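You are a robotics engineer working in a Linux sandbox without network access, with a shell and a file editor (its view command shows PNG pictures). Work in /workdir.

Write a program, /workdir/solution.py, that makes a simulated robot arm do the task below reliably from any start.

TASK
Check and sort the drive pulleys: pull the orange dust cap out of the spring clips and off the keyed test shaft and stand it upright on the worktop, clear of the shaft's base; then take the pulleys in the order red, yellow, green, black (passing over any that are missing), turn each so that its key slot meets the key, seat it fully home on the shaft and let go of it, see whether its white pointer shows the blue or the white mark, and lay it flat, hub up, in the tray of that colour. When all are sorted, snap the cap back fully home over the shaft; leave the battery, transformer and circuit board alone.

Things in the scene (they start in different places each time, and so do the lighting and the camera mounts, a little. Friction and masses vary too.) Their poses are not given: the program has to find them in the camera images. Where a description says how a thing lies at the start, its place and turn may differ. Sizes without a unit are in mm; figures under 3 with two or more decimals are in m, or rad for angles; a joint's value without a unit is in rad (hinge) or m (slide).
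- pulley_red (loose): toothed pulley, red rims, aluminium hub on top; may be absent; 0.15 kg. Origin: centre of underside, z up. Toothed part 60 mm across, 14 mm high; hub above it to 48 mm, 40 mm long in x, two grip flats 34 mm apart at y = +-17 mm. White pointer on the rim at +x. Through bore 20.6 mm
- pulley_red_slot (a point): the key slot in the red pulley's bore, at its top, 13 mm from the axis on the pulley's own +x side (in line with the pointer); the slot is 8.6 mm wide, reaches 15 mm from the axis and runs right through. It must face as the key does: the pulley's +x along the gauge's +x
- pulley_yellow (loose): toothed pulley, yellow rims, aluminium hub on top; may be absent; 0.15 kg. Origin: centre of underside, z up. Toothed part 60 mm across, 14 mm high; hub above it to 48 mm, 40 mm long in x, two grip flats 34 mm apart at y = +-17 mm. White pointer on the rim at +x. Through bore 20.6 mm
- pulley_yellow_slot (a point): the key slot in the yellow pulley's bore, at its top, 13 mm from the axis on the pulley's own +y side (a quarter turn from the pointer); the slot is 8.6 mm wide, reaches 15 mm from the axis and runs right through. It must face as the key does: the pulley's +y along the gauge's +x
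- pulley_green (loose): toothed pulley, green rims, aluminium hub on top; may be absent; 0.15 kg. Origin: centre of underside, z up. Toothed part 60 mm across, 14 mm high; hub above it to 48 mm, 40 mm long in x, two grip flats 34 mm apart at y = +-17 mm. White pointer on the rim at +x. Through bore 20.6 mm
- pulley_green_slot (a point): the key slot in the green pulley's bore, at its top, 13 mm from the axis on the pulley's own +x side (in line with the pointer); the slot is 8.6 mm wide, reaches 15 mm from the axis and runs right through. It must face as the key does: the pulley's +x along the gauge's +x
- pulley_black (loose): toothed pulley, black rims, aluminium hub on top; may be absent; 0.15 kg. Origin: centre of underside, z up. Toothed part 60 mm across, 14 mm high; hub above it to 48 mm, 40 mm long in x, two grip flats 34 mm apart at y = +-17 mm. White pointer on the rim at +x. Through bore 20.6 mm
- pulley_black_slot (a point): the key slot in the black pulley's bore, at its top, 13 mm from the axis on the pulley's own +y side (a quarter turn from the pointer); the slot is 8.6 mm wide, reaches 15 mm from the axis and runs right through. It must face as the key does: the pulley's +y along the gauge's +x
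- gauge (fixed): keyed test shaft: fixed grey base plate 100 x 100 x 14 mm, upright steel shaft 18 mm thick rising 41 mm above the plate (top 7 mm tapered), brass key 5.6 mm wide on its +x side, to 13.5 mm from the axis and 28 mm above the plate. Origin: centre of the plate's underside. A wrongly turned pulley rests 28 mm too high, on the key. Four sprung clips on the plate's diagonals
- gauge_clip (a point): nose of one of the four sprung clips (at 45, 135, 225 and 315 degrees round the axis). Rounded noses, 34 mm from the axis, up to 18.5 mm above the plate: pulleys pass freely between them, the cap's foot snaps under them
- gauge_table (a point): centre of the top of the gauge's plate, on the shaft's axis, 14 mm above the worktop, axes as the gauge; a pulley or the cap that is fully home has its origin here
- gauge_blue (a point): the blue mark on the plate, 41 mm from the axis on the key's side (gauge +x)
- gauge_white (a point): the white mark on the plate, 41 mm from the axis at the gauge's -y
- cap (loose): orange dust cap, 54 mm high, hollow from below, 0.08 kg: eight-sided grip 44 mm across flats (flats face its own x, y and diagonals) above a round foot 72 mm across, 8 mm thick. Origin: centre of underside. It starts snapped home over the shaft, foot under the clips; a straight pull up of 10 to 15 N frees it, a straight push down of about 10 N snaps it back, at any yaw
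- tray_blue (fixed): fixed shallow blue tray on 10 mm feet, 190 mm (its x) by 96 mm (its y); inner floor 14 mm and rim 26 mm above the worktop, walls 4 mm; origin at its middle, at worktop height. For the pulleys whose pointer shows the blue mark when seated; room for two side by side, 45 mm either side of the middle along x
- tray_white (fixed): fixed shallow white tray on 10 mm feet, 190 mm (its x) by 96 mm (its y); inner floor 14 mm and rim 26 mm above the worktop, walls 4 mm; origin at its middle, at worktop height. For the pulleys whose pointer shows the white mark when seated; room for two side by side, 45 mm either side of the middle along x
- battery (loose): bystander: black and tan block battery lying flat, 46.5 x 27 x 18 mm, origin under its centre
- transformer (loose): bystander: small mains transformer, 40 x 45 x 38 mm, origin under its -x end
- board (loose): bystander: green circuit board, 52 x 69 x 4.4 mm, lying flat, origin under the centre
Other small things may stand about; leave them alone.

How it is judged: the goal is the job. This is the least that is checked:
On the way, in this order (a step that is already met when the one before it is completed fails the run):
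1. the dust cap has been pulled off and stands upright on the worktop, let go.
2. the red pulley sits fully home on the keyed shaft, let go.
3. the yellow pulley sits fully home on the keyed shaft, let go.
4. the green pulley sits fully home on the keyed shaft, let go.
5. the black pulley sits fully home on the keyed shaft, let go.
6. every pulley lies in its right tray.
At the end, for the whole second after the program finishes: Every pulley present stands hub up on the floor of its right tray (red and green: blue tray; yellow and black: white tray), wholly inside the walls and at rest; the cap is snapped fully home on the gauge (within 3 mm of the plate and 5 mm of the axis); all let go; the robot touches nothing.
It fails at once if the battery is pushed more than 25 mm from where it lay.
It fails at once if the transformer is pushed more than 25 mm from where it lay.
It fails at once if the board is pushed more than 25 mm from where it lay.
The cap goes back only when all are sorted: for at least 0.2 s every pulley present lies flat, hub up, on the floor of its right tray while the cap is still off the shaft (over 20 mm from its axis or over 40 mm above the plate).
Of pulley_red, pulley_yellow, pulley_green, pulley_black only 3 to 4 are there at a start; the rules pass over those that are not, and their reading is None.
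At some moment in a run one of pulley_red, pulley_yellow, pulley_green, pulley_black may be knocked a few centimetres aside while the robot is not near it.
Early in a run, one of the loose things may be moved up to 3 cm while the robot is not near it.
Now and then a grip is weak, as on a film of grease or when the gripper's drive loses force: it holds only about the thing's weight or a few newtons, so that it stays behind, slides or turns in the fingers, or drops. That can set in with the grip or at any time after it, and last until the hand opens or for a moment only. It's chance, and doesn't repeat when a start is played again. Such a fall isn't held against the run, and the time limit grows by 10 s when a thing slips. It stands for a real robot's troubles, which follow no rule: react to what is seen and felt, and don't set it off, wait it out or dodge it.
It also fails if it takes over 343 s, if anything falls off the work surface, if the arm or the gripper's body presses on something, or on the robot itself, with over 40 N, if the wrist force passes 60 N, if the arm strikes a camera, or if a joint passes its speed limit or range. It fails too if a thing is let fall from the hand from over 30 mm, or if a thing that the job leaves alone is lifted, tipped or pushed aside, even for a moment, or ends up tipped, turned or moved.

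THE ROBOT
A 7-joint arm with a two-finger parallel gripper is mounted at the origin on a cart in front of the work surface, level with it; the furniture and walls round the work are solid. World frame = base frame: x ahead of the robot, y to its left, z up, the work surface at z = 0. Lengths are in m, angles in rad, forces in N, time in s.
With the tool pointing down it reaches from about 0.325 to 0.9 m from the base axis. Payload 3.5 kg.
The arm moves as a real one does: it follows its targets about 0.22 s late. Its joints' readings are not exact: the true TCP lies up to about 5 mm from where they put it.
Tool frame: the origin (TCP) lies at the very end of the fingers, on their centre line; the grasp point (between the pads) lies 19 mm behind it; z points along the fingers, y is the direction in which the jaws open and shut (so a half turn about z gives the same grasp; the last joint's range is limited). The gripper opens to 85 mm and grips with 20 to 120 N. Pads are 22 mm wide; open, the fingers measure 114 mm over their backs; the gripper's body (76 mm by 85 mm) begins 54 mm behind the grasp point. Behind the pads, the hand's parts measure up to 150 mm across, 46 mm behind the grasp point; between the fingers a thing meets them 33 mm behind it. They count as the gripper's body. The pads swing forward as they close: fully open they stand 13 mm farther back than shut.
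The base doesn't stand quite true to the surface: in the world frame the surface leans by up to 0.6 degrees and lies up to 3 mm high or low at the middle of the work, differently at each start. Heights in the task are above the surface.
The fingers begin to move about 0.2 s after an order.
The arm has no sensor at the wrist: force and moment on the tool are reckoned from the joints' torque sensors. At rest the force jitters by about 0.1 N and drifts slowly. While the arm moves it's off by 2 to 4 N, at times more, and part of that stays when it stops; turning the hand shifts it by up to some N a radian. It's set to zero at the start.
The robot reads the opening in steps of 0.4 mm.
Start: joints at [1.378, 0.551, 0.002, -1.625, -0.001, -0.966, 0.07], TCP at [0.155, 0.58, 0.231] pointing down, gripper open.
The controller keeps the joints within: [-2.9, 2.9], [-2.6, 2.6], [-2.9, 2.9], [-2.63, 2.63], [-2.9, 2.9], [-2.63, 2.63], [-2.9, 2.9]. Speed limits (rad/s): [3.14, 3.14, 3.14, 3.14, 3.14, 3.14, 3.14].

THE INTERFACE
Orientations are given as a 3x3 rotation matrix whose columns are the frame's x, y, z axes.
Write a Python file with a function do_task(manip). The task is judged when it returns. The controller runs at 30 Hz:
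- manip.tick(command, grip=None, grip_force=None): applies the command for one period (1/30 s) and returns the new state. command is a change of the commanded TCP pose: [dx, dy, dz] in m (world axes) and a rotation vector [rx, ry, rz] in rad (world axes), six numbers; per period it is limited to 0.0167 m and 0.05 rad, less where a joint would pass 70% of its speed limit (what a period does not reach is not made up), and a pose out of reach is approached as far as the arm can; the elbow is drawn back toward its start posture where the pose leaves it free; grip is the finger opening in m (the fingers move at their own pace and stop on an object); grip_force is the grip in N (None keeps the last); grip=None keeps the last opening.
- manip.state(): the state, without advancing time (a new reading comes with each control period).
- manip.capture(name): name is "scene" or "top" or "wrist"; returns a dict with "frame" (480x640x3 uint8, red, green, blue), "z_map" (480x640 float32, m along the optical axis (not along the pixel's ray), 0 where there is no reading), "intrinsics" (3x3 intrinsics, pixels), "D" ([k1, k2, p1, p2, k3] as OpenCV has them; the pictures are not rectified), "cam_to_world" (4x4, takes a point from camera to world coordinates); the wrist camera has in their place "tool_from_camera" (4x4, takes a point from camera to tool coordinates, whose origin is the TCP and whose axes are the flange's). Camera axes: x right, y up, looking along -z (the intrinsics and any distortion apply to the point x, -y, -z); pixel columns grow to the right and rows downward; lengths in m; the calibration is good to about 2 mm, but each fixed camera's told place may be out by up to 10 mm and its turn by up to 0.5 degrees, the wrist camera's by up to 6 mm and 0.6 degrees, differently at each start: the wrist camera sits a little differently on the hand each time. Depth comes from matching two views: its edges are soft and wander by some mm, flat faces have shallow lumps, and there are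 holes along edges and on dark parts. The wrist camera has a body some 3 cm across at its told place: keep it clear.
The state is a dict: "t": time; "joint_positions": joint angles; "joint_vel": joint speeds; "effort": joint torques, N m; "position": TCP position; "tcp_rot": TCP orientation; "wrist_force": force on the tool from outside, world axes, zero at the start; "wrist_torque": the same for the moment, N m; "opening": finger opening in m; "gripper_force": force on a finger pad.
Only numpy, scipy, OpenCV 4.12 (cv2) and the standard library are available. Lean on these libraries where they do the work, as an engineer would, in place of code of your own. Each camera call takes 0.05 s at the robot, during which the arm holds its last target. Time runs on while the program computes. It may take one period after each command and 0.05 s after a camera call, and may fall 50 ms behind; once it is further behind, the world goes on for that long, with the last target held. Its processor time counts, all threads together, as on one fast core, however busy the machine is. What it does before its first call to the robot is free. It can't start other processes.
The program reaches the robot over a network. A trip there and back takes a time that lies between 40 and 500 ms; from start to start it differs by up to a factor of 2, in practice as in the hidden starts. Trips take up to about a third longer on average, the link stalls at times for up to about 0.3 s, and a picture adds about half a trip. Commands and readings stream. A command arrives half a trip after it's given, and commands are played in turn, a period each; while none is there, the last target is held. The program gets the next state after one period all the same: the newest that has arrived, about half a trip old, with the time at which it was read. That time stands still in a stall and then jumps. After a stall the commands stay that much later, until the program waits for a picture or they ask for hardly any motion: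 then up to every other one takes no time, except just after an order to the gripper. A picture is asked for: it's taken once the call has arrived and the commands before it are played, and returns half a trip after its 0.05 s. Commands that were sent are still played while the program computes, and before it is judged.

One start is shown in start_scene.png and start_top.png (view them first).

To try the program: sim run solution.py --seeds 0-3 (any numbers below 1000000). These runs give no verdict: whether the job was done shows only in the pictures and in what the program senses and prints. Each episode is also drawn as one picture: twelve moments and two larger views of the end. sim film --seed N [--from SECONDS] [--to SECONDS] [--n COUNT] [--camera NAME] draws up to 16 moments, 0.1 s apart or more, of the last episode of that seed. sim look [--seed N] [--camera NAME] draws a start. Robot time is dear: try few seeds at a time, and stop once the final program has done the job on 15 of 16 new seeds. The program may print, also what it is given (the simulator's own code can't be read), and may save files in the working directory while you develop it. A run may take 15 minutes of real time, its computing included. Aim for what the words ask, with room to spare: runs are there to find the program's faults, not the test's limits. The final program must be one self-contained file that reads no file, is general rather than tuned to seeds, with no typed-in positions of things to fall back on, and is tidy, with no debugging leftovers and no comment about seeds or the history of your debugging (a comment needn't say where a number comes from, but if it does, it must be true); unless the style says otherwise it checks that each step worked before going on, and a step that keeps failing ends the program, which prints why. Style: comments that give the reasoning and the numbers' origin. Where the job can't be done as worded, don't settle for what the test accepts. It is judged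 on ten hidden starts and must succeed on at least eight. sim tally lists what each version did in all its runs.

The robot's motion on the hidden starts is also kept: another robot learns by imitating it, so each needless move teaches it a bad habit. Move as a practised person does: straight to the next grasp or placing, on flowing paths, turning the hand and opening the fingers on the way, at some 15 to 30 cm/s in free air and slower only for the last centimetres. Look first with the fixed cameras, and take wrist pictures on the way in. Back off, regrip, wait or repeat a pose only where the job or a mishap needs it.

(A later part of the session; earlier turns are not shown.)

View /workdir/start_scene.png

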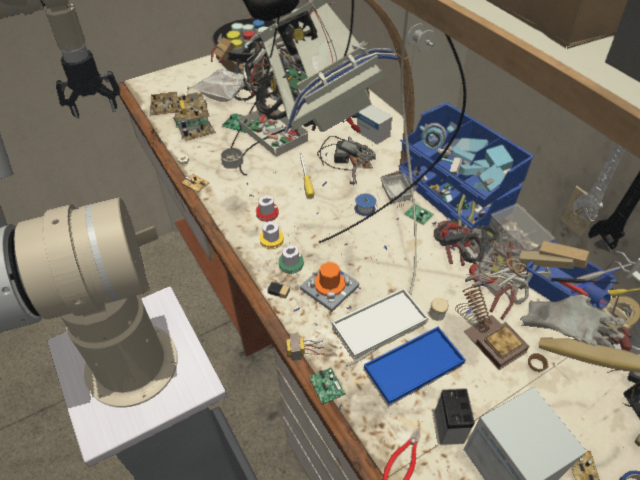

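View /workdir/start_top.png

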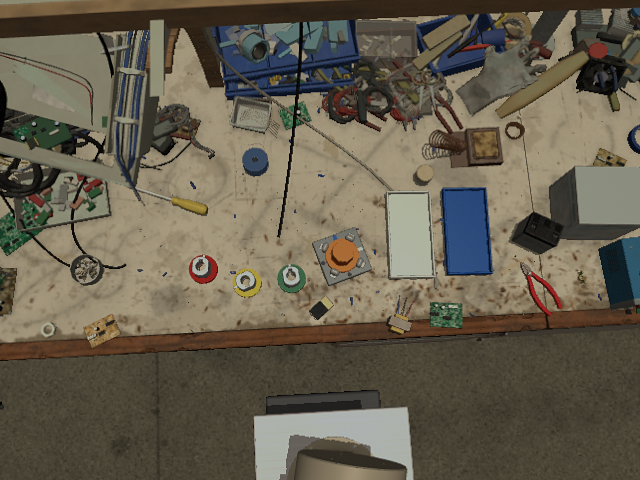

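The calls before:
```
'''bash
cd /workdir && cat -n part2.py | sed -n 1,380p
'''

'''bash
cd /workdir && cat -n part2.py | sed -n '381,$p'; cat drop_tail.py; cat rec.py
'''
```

```text
     1	
     2	
     3	# ---------------------------------------------------------------- the arm
     4	class Mishap(Exception):
     5	    """A step did not work; it can be tried again."""
     6	
     7	
     8	class Slip(Mishap):
     9	    """The thing is no longer between the fingers."""
    10	
    11	
    12	class Blocked(Mishap):
    13	    """The place for the held thing is not free."""
    14	
    15	
    16	class GiveUp(Exception):
    17	    """A step keeps failing, or the job cannot be begun."""
    18	
    19	
    20	PERIOD = 1 / 30
    21	CRUISE, RISE, APPROACH, ARRIVE, CREEP = 0.27, 0.20, 0.12, 0.06, 0.03       # m/s
    22	TURN_RATE = 1.4             # rad/s on the fast legs; the controller allows 1.5
    23	DOWN = make_pose((0, 0, 0), np.diag([1.0, -1.0, -1.0]))    # from an upright frame to the tool's
    24	
    25	# Balls (x, y, z, radius) in tool coordinates that cover fingers, knuckles, body, wrist and camera.
    26	HAND = np.array([(0, 0, -0.02, 0.04), (0, 0.045, -0.075, 0.028), (0, -0.045, -0.075, 0.028)]
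    27	                + [(0, 0, -z, 0.043) for z in (0.10, 0.14, 0.18)]
    28	                + [(0, 0, -z, 0.036) for z in (0.22, 0.26, 0.30, 0.34)] + [(0.082, 0.024, -0.143, 0.024)])
    29	
    30	
    31	def hand_pose(q):
    32	    """Tool pose of q = (x, y, z, yaw, lean about x, lean about y); the yaw is not wrapped."""
    33	    return upright(q[:3], q[3]) @ make_pose((0, 0, 0), rot([q[4], q[5], 0])) @ DOWN
    34	
    35	
    36	def hand_q(pose, near_yaw):
    37	    frame = pose @ DOWN
    38	    yaw = near_yaw + wrap(yaw_of(frame) - near_yaw)
    39	    lean = Rotation.from_matrix(rot(-yaw * UP) @ frame[:3, :3]).as_rotvec()
    40	    return np.r_[pose[:3, 3], yaw, lean[:2]]
    41	
    42	
    43	def bearing_of(position):
    44	    return np.arctan2(position[1], position[0])
    45	
    46	
    47	def strain(q):
    48	    """How far (rad) a hand pose is outside the postures in which the arm behaves well.
    49	
    50	    If the wrist is straightened and bent over backwards, the controller may swing the elbow
    51	    right down; and near the last joint's limit, the elbow can help only an upright hand.
    52	    Shoulder height and link lengths were fitted to the arm's joint and TCP readings.
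    53	    """
    54	    pose = hand_pose(q)
    55	    wrist = apply(pose, -0.338 * UP)
    56	    out, up, upper_arm, forearm = np.hypot(*wrist[:2]), wrist[2] - 0.344, 0.527, 0.392
    57	    span = np.hypot(out, up)
    58	    slope = np.arctan2(up, out) - np.arccos(
    59	        np.clip((span ** 2 + forearm ** 2 - upper_arm ** 2) / (2 * span * forearm), -1, 1))
    60	    bend = slope - np.arctan2(pose[2, 2], pose[:2, 2] @ wrist[:2] / out)
    61	    winding = abs(q[3] - bearing_of(q)) - 2.8 if np.hypot(q[4], q[5]) > FLAT else 0.0
    62	    return max(0.0, 0.05 - bend, bend - 1.8, winding)
    63	
    64	
    65	def at_height(q, z):
    66	    return np.r_[q[:2], z, q[3:]]
    67	
    68	
    69	def duration(change, speed):
    70	    """Time for a change of q; on slow legs the hand turns slowly too."""
    71	    return max(np.linalg.norm(change[:3]) / speed,
    72	               np.linalg.norm(change[3:]) / (TURN_RATE * min(1, speed / RISE)), 1e-6)
    73	
    74	
    75	class Arm:
    76	    """Streams smooth moves, and watches the grip and the force while it does."""
    77	
    78	    def __init__(self, manip):
    79	        self.manip = manip
    80	        self.state = manip.state()
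    81	        self.q = hand_q(self.pose, bearing_of(self.state["position"]))
    82	        self.velocity = np.zeros(6)
    83	        self.order = {}             # for the gripper; goes out with the next command
    84	        self.held_width = None
    85	        self.last_held_at = None
    86	        self.camera_shift = np.zeros(3)
    87	
    88	    @property
    89	    def pose(self):
    90	        return make_pose(self.state["position"], self.state["tcp_rot"])
    91	
    92	    def reachable(self, pose):
    93	        """q of a pose, wound so that the last joint (+-2.9, helped by the elbow) gets there."""
    94	        bearing = bearing_of(pose[:3, 3])
    95	        q = hand_q(pose, self.q[3])
    96	        return q if abs(q[3] - bearing) < 3.18 else hand_q(pose, bearing)
    97	
    98	    def step(self, q):
    99	        turn = Rotation.from_matrix(hand_pose(q)[:3, :3] @ hand_pose(self.q)[:3, :3].T).as_rotvec()
   100	        self.state = self.manip.tick(np.r_[q[:3] - self.q[:3], turn], **self.order)
   101	        self.order, self.velocity, self.q = {}, q - self.q, q
   102	
   103	    def wait(self, seconds):
   104	        for _ in range(round(seconds / PERIOD)):
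   105	            self.step(self.q)
   106	
   107	    def follow(self, path, max_push=None):
   108	        """Go through (q, speed) waypoints without stopping; a 0.4 s window rounds the corners.
   109	
   110	        With max_push, returns False as soon as the hand meets that many newtons more than
   111	        at the start, having given way at once: its target is then well ahead of it.
   112	        """
   113	        times, knots = [0.0], [self.q]
   114	        for q, speed in path:
   115	            change = q - knots[-1]
   116	            times.append(times[-1] + duration(change, speed))
   117	            knots.append(q)
   118	        window = np.hanning(14)[1:-1]
   119	        clock = np.arange(1 - len(window), np.ceil(times[-1] / PERIOD) + len(window)) * PERIOD
   120	        samples = np.stack([np.convolve(np.interp(clock, times, column), window / window.sum(), "valid")
   121	                            for column in np.transpose(knots)], -1)
   122	        resting = self.state["wrist_force"][2]
   123	        for q in samples[1:]:
   124	            self.step(q)
   125	            if max_push and self.state["wrist_force"][2] - resting > max_push:
   126	                self.give_way()
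   127	                return False
   128	            self.watch_grip()
   129	        return True
   130	
   131	    def give_way(self):
   132	        back = hand_q(self.pose, self.q[3])[2] + 0.001
   133	        while self.q[2] < back:
   134	            self.step(at_height(self.q, min(back, self.q[2] + 0.008)))
   135	
   136	    def watch_grip(self):
   137	        if self.held_width is None:
   138	            return
   139	        if self.state["gripper_force"] > 0.3 or self.state["opening"] >= self.held_width:
   140	            self.last_held_at = self.state["position"]
   141	            return
   142	        velocity = self.velocity
   143	        for share in np.linspace(1, 0, 7)[1:]:
   144	            self.step(self.q + share * velocity)
   145	        self.held_width = None
   146	        raise Slip("it slipped out of the fingers")
   147	
   148	    def grip(self, width, force):
   149	        """Close on a thing of this width.
   150	
   151	        The order is only just narrow enough for the force (measured: some 25 N a mm).  If
   152	        the thing slips out, the fingers then stay apart and cannot come down on top of it.
   153	        """
   154	        self.order = {"grip": width - 0.0005 - force / 25e3, "grip_force": force}
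   155	        opening, since = self.state["opening"], self.state["t"]
   156	        for _ in range(75):
   157	            self.step(self.q)
   158	            if self.state["opening"] < opening - 0.0005 or self.state["opening"] > width + 0.008:
   159	                since = self.state["t"]
   160	            opening, pressure = self.state["opening"], self.state["gripper_force"]
   161	            if pressure > 0.7 * force and opening < width + 0.001 or self.state["t"] - since > 0.15:
   162	                break
   163	        if pressure < 0.5 * force or opening > width + 0.008:
   164	            raise Mishap(f"the fingers hold with {pressure:.0f} N at {opening * 1e3:.0f} mm")
   165	        self.held_width, self.last_held_at = opening, self.state["position"]
   166	
   167	    def open(self, opening):
   168	        self.order, self.held_width = {"grip": opening}, None
   169	
   170	    def wait_open(self, opening):
   171	        for _ in range(60):
   172	            if self.state["opening"] > opening - 0.008:
   173	                return
   174	            self.step(self.q)
   175	        raise GiveUp("the fingers do not open")
   176	
   177	    def is_at(self, q):
   178	        change = hand_q(self.pose, q[3]) - q
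   179	        return np.linalg.norm(change[:3]) < 0.0005 and np.linalg.norm(change[3:]) < 0.005
   180	
   181	    def look(self, settle=0.3):
   182	        """A wrist picture at rest; the arm is 0.22 s late and takes a little more to settle."""
   183	        self.wait(settle)
   184	        for _ in range(5):
   185	            shot = self.manip.capture("wrist")
   186	            self.state = self.manip.state()
   187	            if self.is_at(self.q):
   188	                break
   189	            # Either it was still moving, or it rests elsewhere than reckoned (as after the start).
   190	            then = hand_q(self.pose, self.q[3])
   191	            self.wait(0.17)
   192	            if self.is_at(then):
   193	                self.q = hand_q(self.pose, self.q[3])
   194	                break
   195	        return View(shot, self.pose @ make_pose(self.camera_shift) @ shot["tool_from_camera"])
   196	
   197	
   198	# ---------------------------------------------------------------- the job
   199	# TCP above the worktop between places: a held thing's underside is then at 75 to 80 mm,
   200	# and the tallest things in its way are the shaft (55 mm) and the parked cap (54 mm).
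   201	TRAVEL = 0.105
   202	# TCP above the underside, the width gripped, and an opening with 11 mm of room a side.
   203	Hold = namedtuple("Hold", "shape tip width opening")
   204	PULLEY_HOLD, CAP_HOLD = Hold(PULLEY, 0.025, PULLEY.width, 0.056), Hold(CAP, 0.030, CAP.width, 0.066)
   205	# The arm is stiff and learns of a contact late, so things are held lightly: a jam then slides
   206	# them in the fingers, at about 1.5 times the grip force.  Only the cap's 15 N pull needs more.
   207	LIGHT_GRIP, FIRM_GRIP = 22.0, 35.0
   208	# For the same reason a thing is let go this far above its seat, which is measured to 0.5 mm.
   209	GAP = 0.0006
   210	CLEARANCE = 0.04            # wanted from tall clutter, whose thin cables do not show in depth
   211	TRIES = 8
   212	
   213	
   214	def hold_of(name):
   215	    return CAP_HOLD if name == "cap" else PULLEY_HOLD
   216	
   217	
   218	class Job:
   219	    def __init__(self, manip):
   220	        self.manip, self.arm = manip, Arm(manip)
   221	        # Set by the survey.  The plan's frame has the worktop at z = 0, as the top camera sees it.
   222	        self.cameras = {}           # poses of the fixed cameras in the plan's frame
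   223	        self.plan = self.tall = self.trays = self.gauge = None
   224	        self.map_shift, self.anchored = np.zeros(3), False      # from the plan's frame to the arm's
   225	        self.where = {}             # last known pose of the cap and of each pulley
   226	        self.marks = {}             # the mark that each checked pulley's pointer showed
   227	        self.sorted = []
   228	        self.in_hand = None         # pose of the held thing in tool coordinates
   229	        self.surroundings = None    # depth points of the last picture before a grasp
   230	
   231	    def say(self, text):
   232	        print(f"{self.arm.state['t']:6.1f} s  {text}")
   233	
   234	    def run(self):
   235	        self.survey()
   236	        self.attempt("cap", "taking off", self.park_cap)
   237	        for name in SLOT_ANGLE:
   238	            if name in self.where:
   239	                self.attempt(name, "checking", self.check_pulley)
   240	                self.attempt(name, "sorting", self.sort_pulley)
   241	        self.attempt("cap", "putting back", self.replace_cap)
   242	        self.arm.follow([(at_height(self.arm.q, self.worktop + TRAVEL), RISE)])
   243	        self.arm.wait(0.3)
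   244	        self.say("done")
   245	
   246	    def attempt(self, name, doing, step):
   247	        for _ in range(TRIES):
   248	            try:
   249	                return step(name)
   250	            except Mishap as mishap:
   251	                reason = f"{doing} {name}: {mishap}"
   252	                self.say(reason)
   253	                if isinstance(mishap, Slip):
   254	                    self.after_slip(name)
   255	        raise GiveUp(f"{TRIES} tries failed; the last was {reason}")
   256	
   257	    # ------------------------------------------------------------ knowing the scene
   258	    def survey(self):
   259	        shot = self.manip.capture("wrist")
   260	        self.arm.camera_shift = camera_shift(View(shot, shot["tool_from_camera"]))
   261	        views, found = {}, {}
   262	        for camera in ("top", "scene"):
   263	            shot = self.manip.capture(camera)
   264	            view = views[camera] = View(shot, shot["cam_to_world"])
   265	            self.cameras[camera] = view.pose = levelling(view) @ view.pose
   266	            found[camera] = spot_things(view, {"cap": PLATE_HEIGHT, **dict.fromkeys(SLOT_ANGLE, 0.0)})
   267	        # The top camera sees better; the other is tied to it and only fills its gaps.
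   268	        apart = [(found["top"][name] - pose)[:3, 3] for name, pose in found["scene"].items() if name in found["top"]]
   269	        tie = make_pose(np.median(apart, axis=0) if apart else np.zeros(3))
   270	        self.cameras["scene"] = tie @ self.cameras["scene"]
   271	        self.where = {**{name: tie @ pose for name, pose in found["scene"].items()}, **found["top"]}
   272	        self.plan = Plan(views["top"])
   273	        self.trays = {mark: self.plan.tray(mark) for mark in MARK_ANGLE}
   274	        if "cap" not in self.where or len(self.where) < 4 or any(t is None for t in self.trays.values()):
   275	            raise GiveUp(f"the cap, a tray or a pulley is not to be seen; found {sorted(self.where)}")
   276	        self.gauge = self.where["cap"] = turn_to_marks(views["top"], self.where["cap"][:3, 3])
   277	        self.tall = self.plan.tall_things()
   278	        self.say("found " + ", ".join(self.waiting()))
   279	
   280	    @property
   281	    def worktop(self):
   282	        return self.gauge[2, 3] - PLATE_HEIGHT
   283	
   284	    def anchor(self, view, cap):
   285	        """Tie the fixed cameras, which may be 2 cm out, to the gauge as the hand finds it."""
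   286	        rough = self.gauge
   287	        self.map_shift = (self.measure_gauge(view, turn_to_marks(view, cap[:3, 3])) - rough)[:3, 3]
   288	        self.anchored = True
   289	        for poses in (self.where, self.trays):
   290	            poses.update({name: make_pose(self.map_shift) @ pose for name, pose in poses.items()})
   291	
   292	    def measure_gauge(self, view, guess):
   293	        pose, matched = fit_model(view, guess, gauge_model, (10, 6, 3.5, 2.5))
   294	        if matched < 0.4:
   295	            raise Mishap("the gauge could not be made out")
   296	        self.gauge = pose
   297	        return pose
   298	
   299	    def fixed_view(self, camera):
   300	        """A fixed camera's picture, in the frame of the plan."""
   301	        return View(self.manip.capture(camera), self.cameras[camera])
   302	
   303	    def glance(self, camera, names, within=0.12):
   304	        """Bring the places of these things up to date; returns whether any of them showed."""
   305	        things = spot_things(self.fixed_view(camera),
   306	                             {name: TRAY_FLOOR if name in self.sorted else 0.0 for name in names})
   307	        things = {name: make_pose(self.map_shift) @ pose for name, pose in things.items()}
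   308	        moved = {name: np.linalg.norm((pose - self.where[name])[:2, 3]) for name, pose in things.items()}
   309	        self.where.update({name: pose for name, pose in things.items() if 0.008 < moved[name] < within})
   310	        return any(distance < within for distance in moved.values())
   311	
   312	    def points_below(self, view):
   313	        """The wrist picture's depth points without the hand and what it holds."""
   314	        cloud = view.cloud()
   315	        cloud[apply(inv(self.arm.pose), cloud)[..., 2] < 0.005] = np.nan
   316	        return cloud
   317	
   318	    def on_shaft(self, pose):
   319	        return np.linalg.norm(apply(inv(self.gauge), pose[:3, 3])[:2]) < 0.008
   320	
   321	    def is_home(self, pose):
   322	        return self.on_shaft(pose) and apply(inv(self.gauge), pose[:3, 3])[2] < 0.0013
   323	
   324	    def in_tray(self, name, slack=0.004):
   325	        """Lying flat on the floor of its tray; the slack is for the error in the tray's place."""
   326	        local = inv(self.trays[self.marks[name]]) @ self.where[name]
   327	        room = np.array(TRAY_HALF) - TRAY_WALL - PULLEY.foot_radius + slack
   328	        return (np.all(np.abs(local[:2, 3]) < room) and abs(local[2, 3] - TRAY_FLOOR) < 0.008
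   329	                and tilt_of(local) < FLAT)
   330	
   331	    # ------------------------------------------------------------ getting about
   332	    def crowding(self, *legs):
   333	        """Clearance from tall clutter that is lacking along straight (from q, to q) legs.
   334	
   335	        The hand, the wrist's housing and the camera, which needs a free view, count separately.
   336	        """
   337	        q = np.vstack([np.linspace(start, end, 9) for start, end in legs])
   338	        frames = (Rotation.from_rotvec(q[:, 3:4] * UP)
   339	                  * Rotation.from_rotvec(np.c_[q[:, 4:], 0 * q[:, 0]])).as_matrix() @ DOWN[:3, :3]
   340	        balls = q[:, None, :3] + np.einsum("nij,bj->nbi", frames, HAND[:, :3])
   341	        # The wrist's housing, 0.34 m up, sticks out 0.13 m to the left of the forearm.
   342	        left = polar(1.0, np.arctan2(q[:, 1], q[:, 0]) + np.pi / 2, 0.0)
   343	        housing = balls[:, -2:-1] + np.array([[0.05], [0.095]]) * left[:, None]
   344	        distance = self.tall.query(np.hstack([balls, housing]) - self.map_shift, distance_upper_bound=0.1)[0]
   345	        lacking = np.maximum(CLEARANCE + np.r_[HAND[:, 3], 0.04, 0.04] - distance, 0)
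   346	        return lacking[:, :-3].max() + 2 * lacking[:, -3].max() + lacking[:, -2:].max()
   347	
   348	    def route(self, goal, rise=RISE):
   349	        """Waypoints to a tool pose: straight up to travel height, then across.
   350	
   351	        Near tall clutter the hand turns in the half of the way that is farther from it.
   352	        """
   353	        start, end = self.arm.q, self.arm.reachable(goal)
   354	        if np.linalg.norm((end - start)[:2]) < 0.05 and start[2] > end[2] + 0.005:
   355	            return [(end, CRUISE)]
   356	        top = at_height(start, max(start[2], self.worktop + TRAVEL))
   357	        middle = (top + end) / 2
   358	        options = [[]] + [[np.r_[middle[:2] * inward, middle[2], turned[3:]]]
   359	                          for inward in (1.0, 0.85) for turned in (end, top)]
   360	        unavoidable = self.crowding((top, top), (end, end)) + 0.015
   361	        via = min(options, key=lambda via: max(self.crowding(*zip([top, *via], [*via, end])), unavoidable))
   362	        return [(top, rise)] + [(q, CRUISE) for q in (*via, end)]
   363	
   364	    def go_and_look(self, goal, rise=RISE):
   365	        """Travel to a tool pose, easing in over the last 15 mm or so, and take a wrist picture."""
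   366	        path = self.route(goal, rise)
   367	        end = path[-1][0]
   368	        last_leg = end - (path[-2][0] if len(path) > 1 else self.arm.q)
   369	        easing = min(0.25 / duration(last_leg, ARRIVE), 1.0)
   370	        self.arm.follow(path[:-1] + [(end - easing * last_leg, CRUISE), (end, ARRIVE)])
   371	        return self.arm.look()
   372	
   373	    def grasp(self, name, pose):
   374	        """Tool pose for gripping a thing by its flats: clear of clutter, and with little turning.
   375	
   376	        Near tall clutter the hand leans about the jaws' axis, so the pads stay flat on the flats.
   377	        """
   378	        hold, now = hold_of(name), self.arm.q
   379	        if tilt_of(pose) < FLAT:
   380	            pose = upright(pose[:3, 3], yaw_of(pose))
```

```text
   381	        pivot = (hold.shape.height + hold.tip) / 2
   382	        options = []
   383	        for turn in angles(8 if name == "cap" else 2):
   384	            for lean in np.radians([0, -8, 8, -16, 16, -24, 24]):
   385	                grasp = (pose @ upright(pivot * UP, turn) @ make_pose((0, 0, 0), rot([0, lean, 0]))
   386	                         @ make_pose((hold.tip - pivot) * UP) @ DOWN)
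   387	                q = self.arm.reachable(grasp)
   388	                # Costs are in radians of the last joint.
   389	                cost = abs(q[3] - bearing_of(q) - now[3] + bearing_of(now)) + 2 * tilt_of(grasp @ DOWN)
   390	                at_gauge = np.r_[q[:4], 0, lean]
   391	                if name in self.waiting():
   392	                    at_gauge[:2] = self.gauge[:2, 3]
   393	                    at_gauge[3] = wrap(yaw_of(self.gauge) - SLOT_ANGLE[name] + turn)
   394	                    cost += abs(at_gauge[3] - q[3])
   395	                    # Half turned, the hub hides the pointer from the wrist camera.  At the white
   396	                    # mark the scene camera sees it instead; at the blue one a finger is in the way.
   397	                    cost += 0 if turn == 0 else 0.8 if SLOT_ANGLE[name] else 4.5
   398	                options.append((cost, q, at_gauge, grasp))
   399	        best, least = None, np.inf
   400	        for cost, q, at_gauge, grasp in sorted(options, key=lambda option: option[0]):
   401	            if cost < least:
   402	                cost += 150 * self.crowding((at_height(q, self.worktop + TRAVEL), q))
   403	                cost += 500 * max(strain(between) for between in np.linspace(q, at_gauge, 6))
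   404	                if cost < least:
   405	                    best, least = grasp, cost
   406	        return best
   407	
   408	    # ------------------------------------------------------------ picking up
   409	    def approach(self, name):
   410	        """Bring the open hand over a thing and find its exact pose."""
   411	        hold = hold_of(name)
   412	        self.arm.open(hold.opening)
   413	        # If it does not show: a wider view, and at last a view from the other side.
   414	        for higher, turn in ((0.0, 0.0), (0.08, 0.0), (0.17, 0.0), (0.0, np.pi)):
   415	            guess = upright(self.where[name][:3, 3], yaw_of(self.where[name]))
   416	            hover = guess @ upright((0, 0, 0), turn) @ inv(guess) @ self.grasp(name, guess)
   417	            hover[2, 3] = max(self.worktop + TRAVEL, guess[2, 3] + hold.shape.height + 0.025) + higher
   418	            view = self.go_and_look(hover)
   419	            self.surroundings = self.points_below(view)
   420	            pose = find_below(view, self.surroundings, name, guess[:3, 3], self.worktop)
   421	            if pose is not None:
   422	                if not self.anchored:
   423	                    self.anchor(view, pose)
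   424	                self.where[name] = pose
   425	                return
   426	            self.glance("top", [name], 0.3) or self.glance("scene", [name], 0.3)
   427	        raise Mishap("it could not be found")
   428	
   429	    def finger_room(self, hold, grasp):
   430	        """Opening and extra height at which the fingers miss whatever is next to the thing."""
   431	        points = self.surroundings.reshape(-1, 3)
   432	        x, y, z = apply(inv(grasp), points[np.linalg.norm(points - grasp[:3, 3], axis=1) < 0.08]).T
   433	
   434	        def in_the_way(option):
   435	            opening, lift = option      # a finger is 22 mm wide and 15 mm thick; 2 mm to spare
   436	            return max(15, np.sum((np.abs(x) < 0.013) & (np.abs(np.abs(y) - opening / 2 - 0.0085) < 0.0085)
   437	                                  & (z < 0.002 - lift)))
   438	        return min(((hold.opening - less, lift) for lift in (0, 0.006, 0.012) for less in (0, 0.012)),
   439	                   key=in_the_way)
   440	
   441	    def take(self, name, hold, grasp, way_in, force):
   442	        """Go down to a grasp of a thing whose pose is known, and grip."""
   443	        opening, lift = self.finger_room(hold, grasp)
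   444	        self.arm.open(opening)
   445	        grasp = grasp @ make_pose(-lift * UP)
   446	        path = self.route(make_pose(way_in * (hold.shape.height - hold.tip + 0.020)) @ grasp)
   447	        end = hand_q(grasp, path[-1][0][3])
   448	        path = [(q, min(speed, RISE)) for q, speed in path]
   449	        if not self.arm.follow(path + [(end + np.r_[0.012 * way_in, 0, 0, 0], APPROACH), (end, ARRIVE)], 10.0):
   450	            raise Mishap("the fingers met something on the way down")
   451	        self.close_on(name, hold, force)
   452	
   453	    def close_on(self, name, hold, force):
   454	        self.arm.grip(hold.width, force)
   455	        self.in_hand = inv(self.arm.pose) @ self.where[name]
   456	        self.in_hand[1, 3] = 0.0        # the jaws centre it
   457	
   458	    def pick_up(self, name):
   459	        """Grip a thing that the wrist camera has just found."""
   460	        pose = self.where[name]
   461	        if tilt_of(pose) > TUMBLED:
   462	            self.turn_over(name)
   463	            raise Mishap("it had fallen over and had to be turned")
   464	        self.take(name, hold_of(name), self.grasp(name, pose), pose[:3, 2] if tilt_of(pose) > FLAT else UP,
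   465	                  FIRM_GRIP if name == "cap" and self.on_shaft(pose) else LIGHT_GRIP)
   466	
   467	    def turn_over(self, name):
   468	        """Take a fallen thing to a bare spot and tip it a step towards upright there.
   469	
   470	        Upside down, it is taken by its foot and laid on its side.  On its side, it is taken by
   471	        its post and let go 20 degrees off upright, from where it settles by itself.  The hand
   472	        leans one way to grip and the other way to let go.  If the arm cannot lean so, it only
   473	        lays the thing down facing a way that suits the next try.
   474	        """
   475	        pose, hold, shape = self.where[name], hold_of(name), shape_of(name)
   476	        tilt, heading = tilt_of(pose), np.arctan2(pose[1, 2], pose[0, 2])
   477	        grip_at, new_tilt = shape.height - 0.013, np.radians(20)
   478	        if tilt > np.radians(140):
   479	            hold = hold._replace(width=2 * shape.foot_radius, opening=min(2 * shape.foot_radius + 0.02, 0.085))
   480	            grip_at, new_tilt = shape.foot_height / 2, np.radians(108)
   481	            if tilt > np.pi - 2 * FLAT:
   482	                tilt, heading = np.pi, bearing_of(pose[:3, 3]) + 0.5
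   483	
   484	        def leaning(point, turn, lean):
   485	            return (upright(point, turn) @ make_pose((0, 0, 0), rot([0, lean, 0]))
   486	                    @ make_pose(-0.007 * UP) @ DOWN)
   487	
   488	        def awkwardness(point, turn):
   489	            q = self.arm.reachable(leaning(point, turn, lean))
   490	            return 10 * strain(q) + self.crowding((q, q))
   491	        lean = np.clip(tilt - new_tilt - np.radians(46), 0, np.radians(42))
   492	        point, spot = apply(pose, grip_at * UP), self.bare_spot(name, pose)
   493	        if awkwardness(point, heading) < CLEARANCE:
   494	            grasp = leaning(point, heading, lean)
   495	            new_heading = bearing_of(spot) + 1.65       # the hand then leans to the right, over the trays
   496	        else:
   497	            grasp = leaning(point, self.arm.q[3] + wrap(heading - self.arm.q[3], np.pi), 0.0)
   498	            new_tilt, new_heading = tilt, min(bearing_of(spot) + np.array([-0.8, -1.3, 0.8, 1.3, 0.0]), key=(
   499	                lambda turn: awkwardness(spot + polar(grip_at, turn, point[2] - self.worktop), turn)))
   500	        self.take(name, hold, grasp, UP, FIRM_GRIP)
   501	
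   502	        turned = rot(new_heading * UP) @ rot([0, new_tilt - tilt, 0]) @ rot(-heading * UP) @ pose[:3, :3]
   503	        target = make_pose(spot + (0.004 - underside(shape, new_tilt)) * UP, turned)
   504	        end = self.arm.reachable(target @ inv(self.in_hand))
   505	        above = at_height(end, self.worktop + TRAVEL + 0.02)
   506	        level = np.r_[above[:4], 0, 0]
   507	        self.arm.follow([(at_height(self.arm.q, above[2]), APPROACH), (level, RISE), (above, APPROACH)])
   508	        self.arm.follow([(at_height(end, end[2] + 0.012), APPROACH), (end, CREEP)], 10.0)
   509	        self.arm.open(0.085)
   510	        self.arm.wait_open(0.085)
   511	        self.arm.follow([(above, APPROACH), (level, RISE)])
   512	        self.where[name] = upright(spot, new_heading)
   513	
   514	    def fetch(self, name):
   515	        if self.arm.held_width is None:
   516	            self.approach(name)
   517	            self.pick_up(name)
   518	
   519	    def after_slip(self, name):
   520	        """It has stayed behind or fallen, near where the fingers last felt it."""
   521	        self.arm.held_width = None
   522	        if np.linalg.norm((self.arm.last_held_at - self.where[name][:3, 3])[:2]) > 0.02:
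   523	            self.where[name] = upright((*self.arm.last_held_at[:2], self.worktop),
   524	                                       yaw_of(self.arm.pose @ self.in_hand))
   525	            self.glance("scene", [name], 0.3) or self.glance("top", [name], 0.3)
   526	
   527	    # ------------------------------------------------------------ putting down
   528	    def carry(self, name, target):
   529	        """Carry the held thing over a target; returns the picture that shows how it is held."""
   530	        lifting_off_shaft = self.on_shaft(self.arm.pose @ self.in_hand)
   531	        hover = raised(target, self.worktop + TRAVEL - hold_of(name).tip - target[2, 3]) @ inv(self.in_hand)
   532	        view = self.go_and_look(hover, APPROACH if lifting_off_shaft else RISE)
   533	        self.arm.watch_grip()
   534	        local = apply(inv(self.arm.pose), view.cloud())
   535	        hold = hold_of(name)
   536	        # The fingers lie beside the flats and behind the TCP.
   537	        held = local[(np.abs(local[..., 1]) < hold.shape.width / 2 - 0.001) & (local[..., 2] > -0.05)
   538	                     | (local[..., 2] > 0.002)]
   539	        points = apply(self.arm.pose, held)
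   540	        for slid in (0.0, 0.008, 0.016):
   541	            pose = measure(view, points, raised(self.arm.pose @ self.in_hand, -slid), name)
   542	            if pose is not None:
   543	                self.in_hand = inv(self.arm.pose) @ pose
   544	                if name != "cap":       # the pads hide the flats, but lie flat on them
   545	                    self.in_hand = self.in_hand @ upright((0, 0, 0), -np.arctan(self.in_hand[1, 0] / self.in_hand[1, 1]))
   546	                return view
   547	        raise Mishap("it does not show between the fingers")
   548	
   549	    def lower(self, target, legs, max_push):
   550	        """Lower the held thing along the target's axis; legs are (height left, speed to there)."""
   551	        path = [(hand_q(target @ make_pose(height * UP) @ inv(self.in_hand), self.arm.q[3]), speed)
   552	                for height, speed in legs]
   553	        if not self.arm.follow(path, max_push):
   554	            short = self.arm.state["position"][2] - path[-1][0][2]
   555	            if short > 0.003:
   556	                raise Mishap(f"it met something {short * 1e3:.0f} mm too high")
   557	
   558	    def let_go(self, name, others=()):
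   559	        """Open and see how the thing lies; while the fingers open, glance at some others."""
   560	        hold, expected = hold_of(name), hand_pose(self.arm.q) @ self.in_hand
   561	        self.arm.open(hold.opening)
   562	        self.arm.step(self.arm.q)
   563	        self.where[name] = expected
   564	        if others:
   565	            self.glance("top", others)
   566	        self.arm.wait_open(hold.opening)
   567	        view = self.arm.look(settle=0.0)
   568	        local = apply(inv(self.arm.pose), view.cloud())
   569	        clear = local[(np.abs(local[..., 1]) < hold.opening / 2 - 0.003) & (local[..., 2] > -0.05)
   570	                      | (local[..., 2] > 0.002)]
   571	        pose = measure(view, apply(self.arm.pose, clear), expected, name)
   572	        if pose is None:
   573	            raise Mishap("it is not where it was let go")
   574	        self.where[name] = pose
   575	        return view
   576	
   577	    def set_down(self, name, spot):
   578	        """Swing the held thing to a spot, the wrist staying as it is, and lower it onto what is there."""
   579	        swing = bearing_of(spot) - bearing_of(self.arm.q)
   580	        view = self.carry(name, upright(spot, yaw_of(self.arm.pose @ self.in_hand) + swing))
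   581	        shape, cloud = hold_of(name).shape, view.cloud()
   582	        # Depth smears for some pixels round the held thing and the fingers.
   583	        held = cloud[..., 2] > (self.arm.pose @ self.in_hand)[2, 3] - 0.005
   584	        below = cloud[~ndimage.maximum_filter(held, 9)] - spot
   585	        radius = np.hypot(below[:, 0], below[:, 1])
   586	        ground = below[(radius < shape.foot_radius + 0.03) & (np.abs(below[:, 2]) < 0.008)]
   587	        if len(ground) < 50:
   588	            raise Blocked("the place for it does not show")
   589	        level = np.median(ground[:, 2])
   590	        if np.sum((radius < shape.foot_radius + 0.002) & (below[:, 2] > level + 0.005)) > 25:
   591	            raise Blocked("something is in its place")
   592	        self.lower(upright(spot + level * UP, yaw_of(self.arm.pose @ self.in_hand)),
   593	                   [(0.030, RISE), (0.008, APPROACH), (GAP, CREEP)], 8.0)
   594	
   595	    # ------------------------------------------------------------ the steps
   596	    def waiting(self):
   597	        return [name for name in SLOT_ANGLE if name in self.where and name not in self.marks]
   598	
   599	    def bare_spot(self, name, next_stop):
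   600	        """Bare worktop for a thing, near the gauge and on the way to the next stop."""
   601	        cells = self.plan.points + self.map_shift
   602	        to_thing, to_speck = self.plan.room()
   603	
   604	        def to(pose):
   605	            return np.linalg.norm((cells - pose[:3, 3])[..., :2], axis=-1)
   606	        to_others = np.min([to(pose) for other, pose in self.where.items() if other != name], axis=0)
   607	        # A pulley that drops on the way to the gauge should find bare worktop below it.
   608	        to_paths = np.min([to(make_pose(point)) for other in self.waiting() if other != name
   609	                           for point in np.linspace(self.where[other][:3, 3], self.gauge[:3, 3], 8)]
   610	                          + [to(self.gauge)], axis=0)
   611	        # A bystander or a pulley may yet be knocked 3 cm, and the fingers need room too.
   612	        cost = (2 * to(self.gauge) + to(next_stop)
   613	                + 20 * np.maximum(CAP.foot_radius + 0.030 - to_thing, 0)
   614	                + 200 * np.maximum(CAP.foot_radius + 0.010 - to_thing, 0)
   615	                + 5 * np.maximum(CAP.foot_radius + 0.002 - to_speck, 0)
   616	                + 20 * np.maximum(0.125 - to_others, 0)
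   617	                + 8 * np.maximum(0.075 - to_paths, 0))
   618	        # Farther out, cords rise from the worktop that are too thin to show their height.
   619	        radius = np.hypot(cells[..., 0], cells[..., 1])
   620	        cost[(to(self.gauge) < 0.125) | (radius < 0.36) | (radius > 0.66)] = np.inf
   621	        return cells.reshape(-1, 3)[np.argmin(cost)]
   622	
   623	    def park_cap(self, name):
   624	        self.fetch(name)
   625	        try:
   626	            self.set_down(name, self.bare_spot(name, self.where[self.waiting()[0]]))
   627	        except Blocked:         # the plan is out of date
   628	            self.plan = Plan(self.fixed_view("top"))
   629	            raise
   630	        self.let_go(name, self.waiting())
   631	        if tilt_of(self.where[name]) > FLAT or abs(self.where[name][2, 3] - self.worktop) > 0.008:
   632	            raise Mishap("it does not stand flat on the worktop")
   633	        self.say("cap off and standing on the worktop")
   634	
   635	    def check_pulley(self, name):
   636	        self.fetch(name)
   637	        keyed = upright((0, 0, 0), -SLOT_ANGLE[name])       # slot on the gauge's +x
   638	        view = self.carry(name, upright(self.gauge[:3, 3], yaw_of(self.gauge)) @ keyed)
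   639	        self.lower(self.measure_gauge(view, self.gauge) @ keyed,
   640	                   [(SHAFT_HEIGHT + 0.007, 0.08), (GAP, CREEP)], 8.0)
   641	        view = self.let_go(name, self.sorted)
   642	        seated = inv(self.measure_gauge(view, self.gauge)) @ self.where[name]
   643	        if not self.is_home(self.where[name]):
   644	            raise Mishap(f"it rests {seated[2, 3] * 1e3:.1f} mm above the plate")
   645	        self.marks[name] = self.read_pointer(name, view)
   646	        self.say(f"{name} is fully home and shows the {self.marks[name]} mark")
   647	
   648	    def read_pointer(self, name, view):
   649	        """The mark at which the seated pulley's pointer is seen."""
   650	        pose = self.where[name]
   651	
   652	        def mark_in(view, pose):
   653	            yaw = pointer_yaw(view, pose)
   654	            # A stripe that does not go with the slot is a glint.
   655	            if yaw is not None and abs(wrap(yaw - yaw_of(pose))) < 0.3:
   656	                for mark, angle in MARK_ANGLE.items():
   657	                    if abs(wrap(yaw - yaw_of(self.gauge) - angle)) < 0.3:
   658	                        return mark
   659	            return None
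   660	        mark = mark_in(view, pose)
   661	        if mark is None:
   662	            scene = self.fixed_view("scene")
   663	            rough = upright(pose[:3, 3] - self.map_shift, yaw_of(pose))
   664	            mark = mark_in(scene, fit_model(scene, rough, pulley_model, (2.5, 1.5), (0, 1))[0])
   665	        if mark is None:        # lift the hand and draw it back until its camera is over the pointer
   666	            hover = self.arm.pose
   667	            hover[:3, 3] += apply(pose, np.array([0.025, 0, 0])) - view.eye
   668	            hover[2, 3] = self.worktop + TRAVEL
   669	            mark = mark_in(self.go_and_look(hover), pose)
   670	        if mark is None:
   671	            raise Mishap("its pointer shows neither mark")
   672	        return mark
   673	
   674	    def tray_spot(self, name):
   675	        """One of the tray's two places; if it holds a pulley, the middle of the longer gap."""
   676	        tray = self.trays[self.marks[name]]
   677	        others = [apply(inv(tray), self.where[other][:3, 3])[0] for other in self.sorted
   678	                  if other != name and self.marks[other] == self.marks[name]]
   679	        if others:
   680	            side = -np.sign(others[0])
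   681	            x = (others[0] + side * PULLEY.foot_radius + side * (TRAY_HALF[0] - TRAY_WALL)) / 2
   682	        else:       # the place that the camera will have in sight when the second one comes
   683	            x = TRAY_SLOT * np.sign(tray[:3, 0] @ self.gauge[:3, 0])
   684	        return apply(tray, np.array([x, 0.0, TRAY_FLOOR]))
   685	
   686	    def sort_pulley(self, name):
   687	        # After the check the open fingers are still round it; if it had slid in them, they go lower.
   688	        pivot = (PULLEY.height + PULLEY_HOLD.tip) / 2
   689	        offset = apply(self.where[name], pivot * UP) - apply(self.arm.pose, (PULLEY_HOLD.tip - pivot) * UP)
   690	        if self.arm.held_width is None and self.arm.state["opening"] > 0.05 and np.linalg.norm(offset) < 0.02:
   691	            if np.linalg.norm(offset) > 0.004:
   692	                self.arm.follow([(self.arm.q + np.r_[offset, 0, 0, 0], ARRIVE)])
   693	            self.close_on(name, PULLEY_HOLD, LIGHT_GRIP)
   694	        self.fetch(name)
   695	        try:
   696	            self.set_down(name, self.tray_spot(name))
   697	        except Blocked:         # its neighbour has moved
   698	            self.glance("scene", self.sorted)
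   699	            raise
   700	        self.let_go(name, self.waiting())
   701	        if not self.in_tray(name):
   702	            raise Mishap("it does not lie flat inside the tray")
   703	        if name not in self.sorted:
   704	            self.sorted.append(name)
   705	        self.say(f"{name} lies in the {self.marks[name]} tray")
   706	
   707	    def replace_cap(self, name):
   708	        if self.arm.held_width is None:
   709	            self.approach(name)
   710	            self.glance("top", self.sorted)
   711	            strays = [other for other in self.sorted if not self.in_tray(other, slack=0.012)]
   712	            for other in strays:
   713	                self.attempt(other, "sorting", self.sort_pulley)
   714	            if strays:
   715	                self.approach(name)
   716	            if self.is_home(self.where[name]):
   717	                return
   718	            self.pick_up(name)
   719	
   720	        def over(gauge):
   721	            return gauge @ upright((0, 0, 0), yaw_of(inv(gauge) @ self.arm.pose @ self.in_hand))
   722	        view = self.carry(name, over(self.gauge))
   723	        # The clips take 10 N, from some 18 mm above the plate.
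   724	        self.lower(over(self.measure_gauge(view, self.gauge)),
   725	                   [(SHAFT_HEIGHT + 0.007, 0.08), (0.020, 0.05), (GAP / 2, CREEP)], 24.0)
   726	        self.measure_gauge(self.let_go(name), self.gauge)
   727	        if not self.is_home(self.where[name]):
   728	            raise Mishap("it has not snapped home")
   729	        self.say("cap snapped home")
   730	
   731	
   732	def do_task(manip):
   733	    try:
   734	        Job(manip).run()
   735	    except GiveUp as reason:
   736	        print("Stopped:", reason)
CTX['inc']=1
_step=Arm.step;used=set()
def step(s,q):
    j=CTX['job']
    if s.held_width and j.anchored:
        n=len(j.marks);p=q[:3];g=j.gauge[:3,3];key=None
        def near(t): return np.linalg.norm((p-t)[:2])
        if n==0 and s.held_width<.04 and near(g)<.045: key='a'
        if n==2 and len(j.sorted)==1 and abs(apply(inv(j.trays['white']),p)[1])<.045: key='b'
        if n==3 and len(j.sorted)==2 and near(g)>.03: key='c'
        if n==3 and len(j.sorted)==3 and s.held_width<.04 and near(g)<.003 and p[2]-g[2]<.068: key='d'
        if len(j.sorted)==4 and near(g)<.06: key='e'
        if key and key not in used: used.add(key);s.order={'grip':s.held_width+.002};CTX['re']=[6,s.held_width-.001];j.say('DROP '+key)
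    if CTX.get('re'):
        CTX['re'][0]-=1
        if CTX['re'][0]==0: s.order={'grip':CTX['re'][1]};CTX['re']=None
    _step(s,q)
Arm.step=step
_wg=Arm.watch_grip
def wg(s):
    if s.held_width and s.state['gripper_force']<.3 : s.held_width=1.
    _wg(s)
Arm.watch_grip=wg


# ---- development recorder
import pickle, traceback, time
_do=do_task
EV=[];LOG=[];PICS=[];CTX={}
class Rec:
    def __init__(s,m): s.m=m;s.cmd=np.zeros(3)
    def state(s): return s.m.state()
    def tick(s,c,**k):
        r=s.m.tick(c,**k);LOG.append(dict(r,q=CTX['job'].arm.q[:3]+c[:3],k=k));return r
    def capture(s,n):
        c=s.m.capture(n);PICS.append(dict(c,name=n,state=s.m.state()))
        if n=='top' and 'k' not in CTX: CTX['k']=int(abs(c['cam_to_world'][0,3])*1e7);print('id',CTX['k'])
        if CTX.get('inc') and 'k' in CTX: dump()
        return c
_fm=fit_model
def fit_model(view,pose,model,*a):
    r=_fm(view,pose,model,*a)
    if len(a)<2: EV.append(dict(pic=len(PICS)-1,model=model.__name__,cam=view.pose,init=pose,pose=r[0],matched=r[1]))
    return r
_init=Job.__init__
def _i(s,m): CTX['job']=s;_init(s,m)
Job.__init__=_i
def do_task(manip):
    try: _do(Rec(manip))
    except Exception: traceback.print_exc(file=__import__('sys').stdout)
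    dump()
def dump():
    j=CTX['job'];k=CTX['k']
    for i in range(CTX.get('n',0),len(PICS)): pickle.dump(PICS[i],open(f'data/p_{k}_{i}.pkl','wb'))
    CTX['n']=len(PICS)
    pickle.dump(dict(log=LOG,n=len(PICS),ev=EV,shift=j.arm.camera_shift,trays=j.trays,where=j.where,gauge=j.gauge),open(f'data/r_{k}.pkl','wb'))
```

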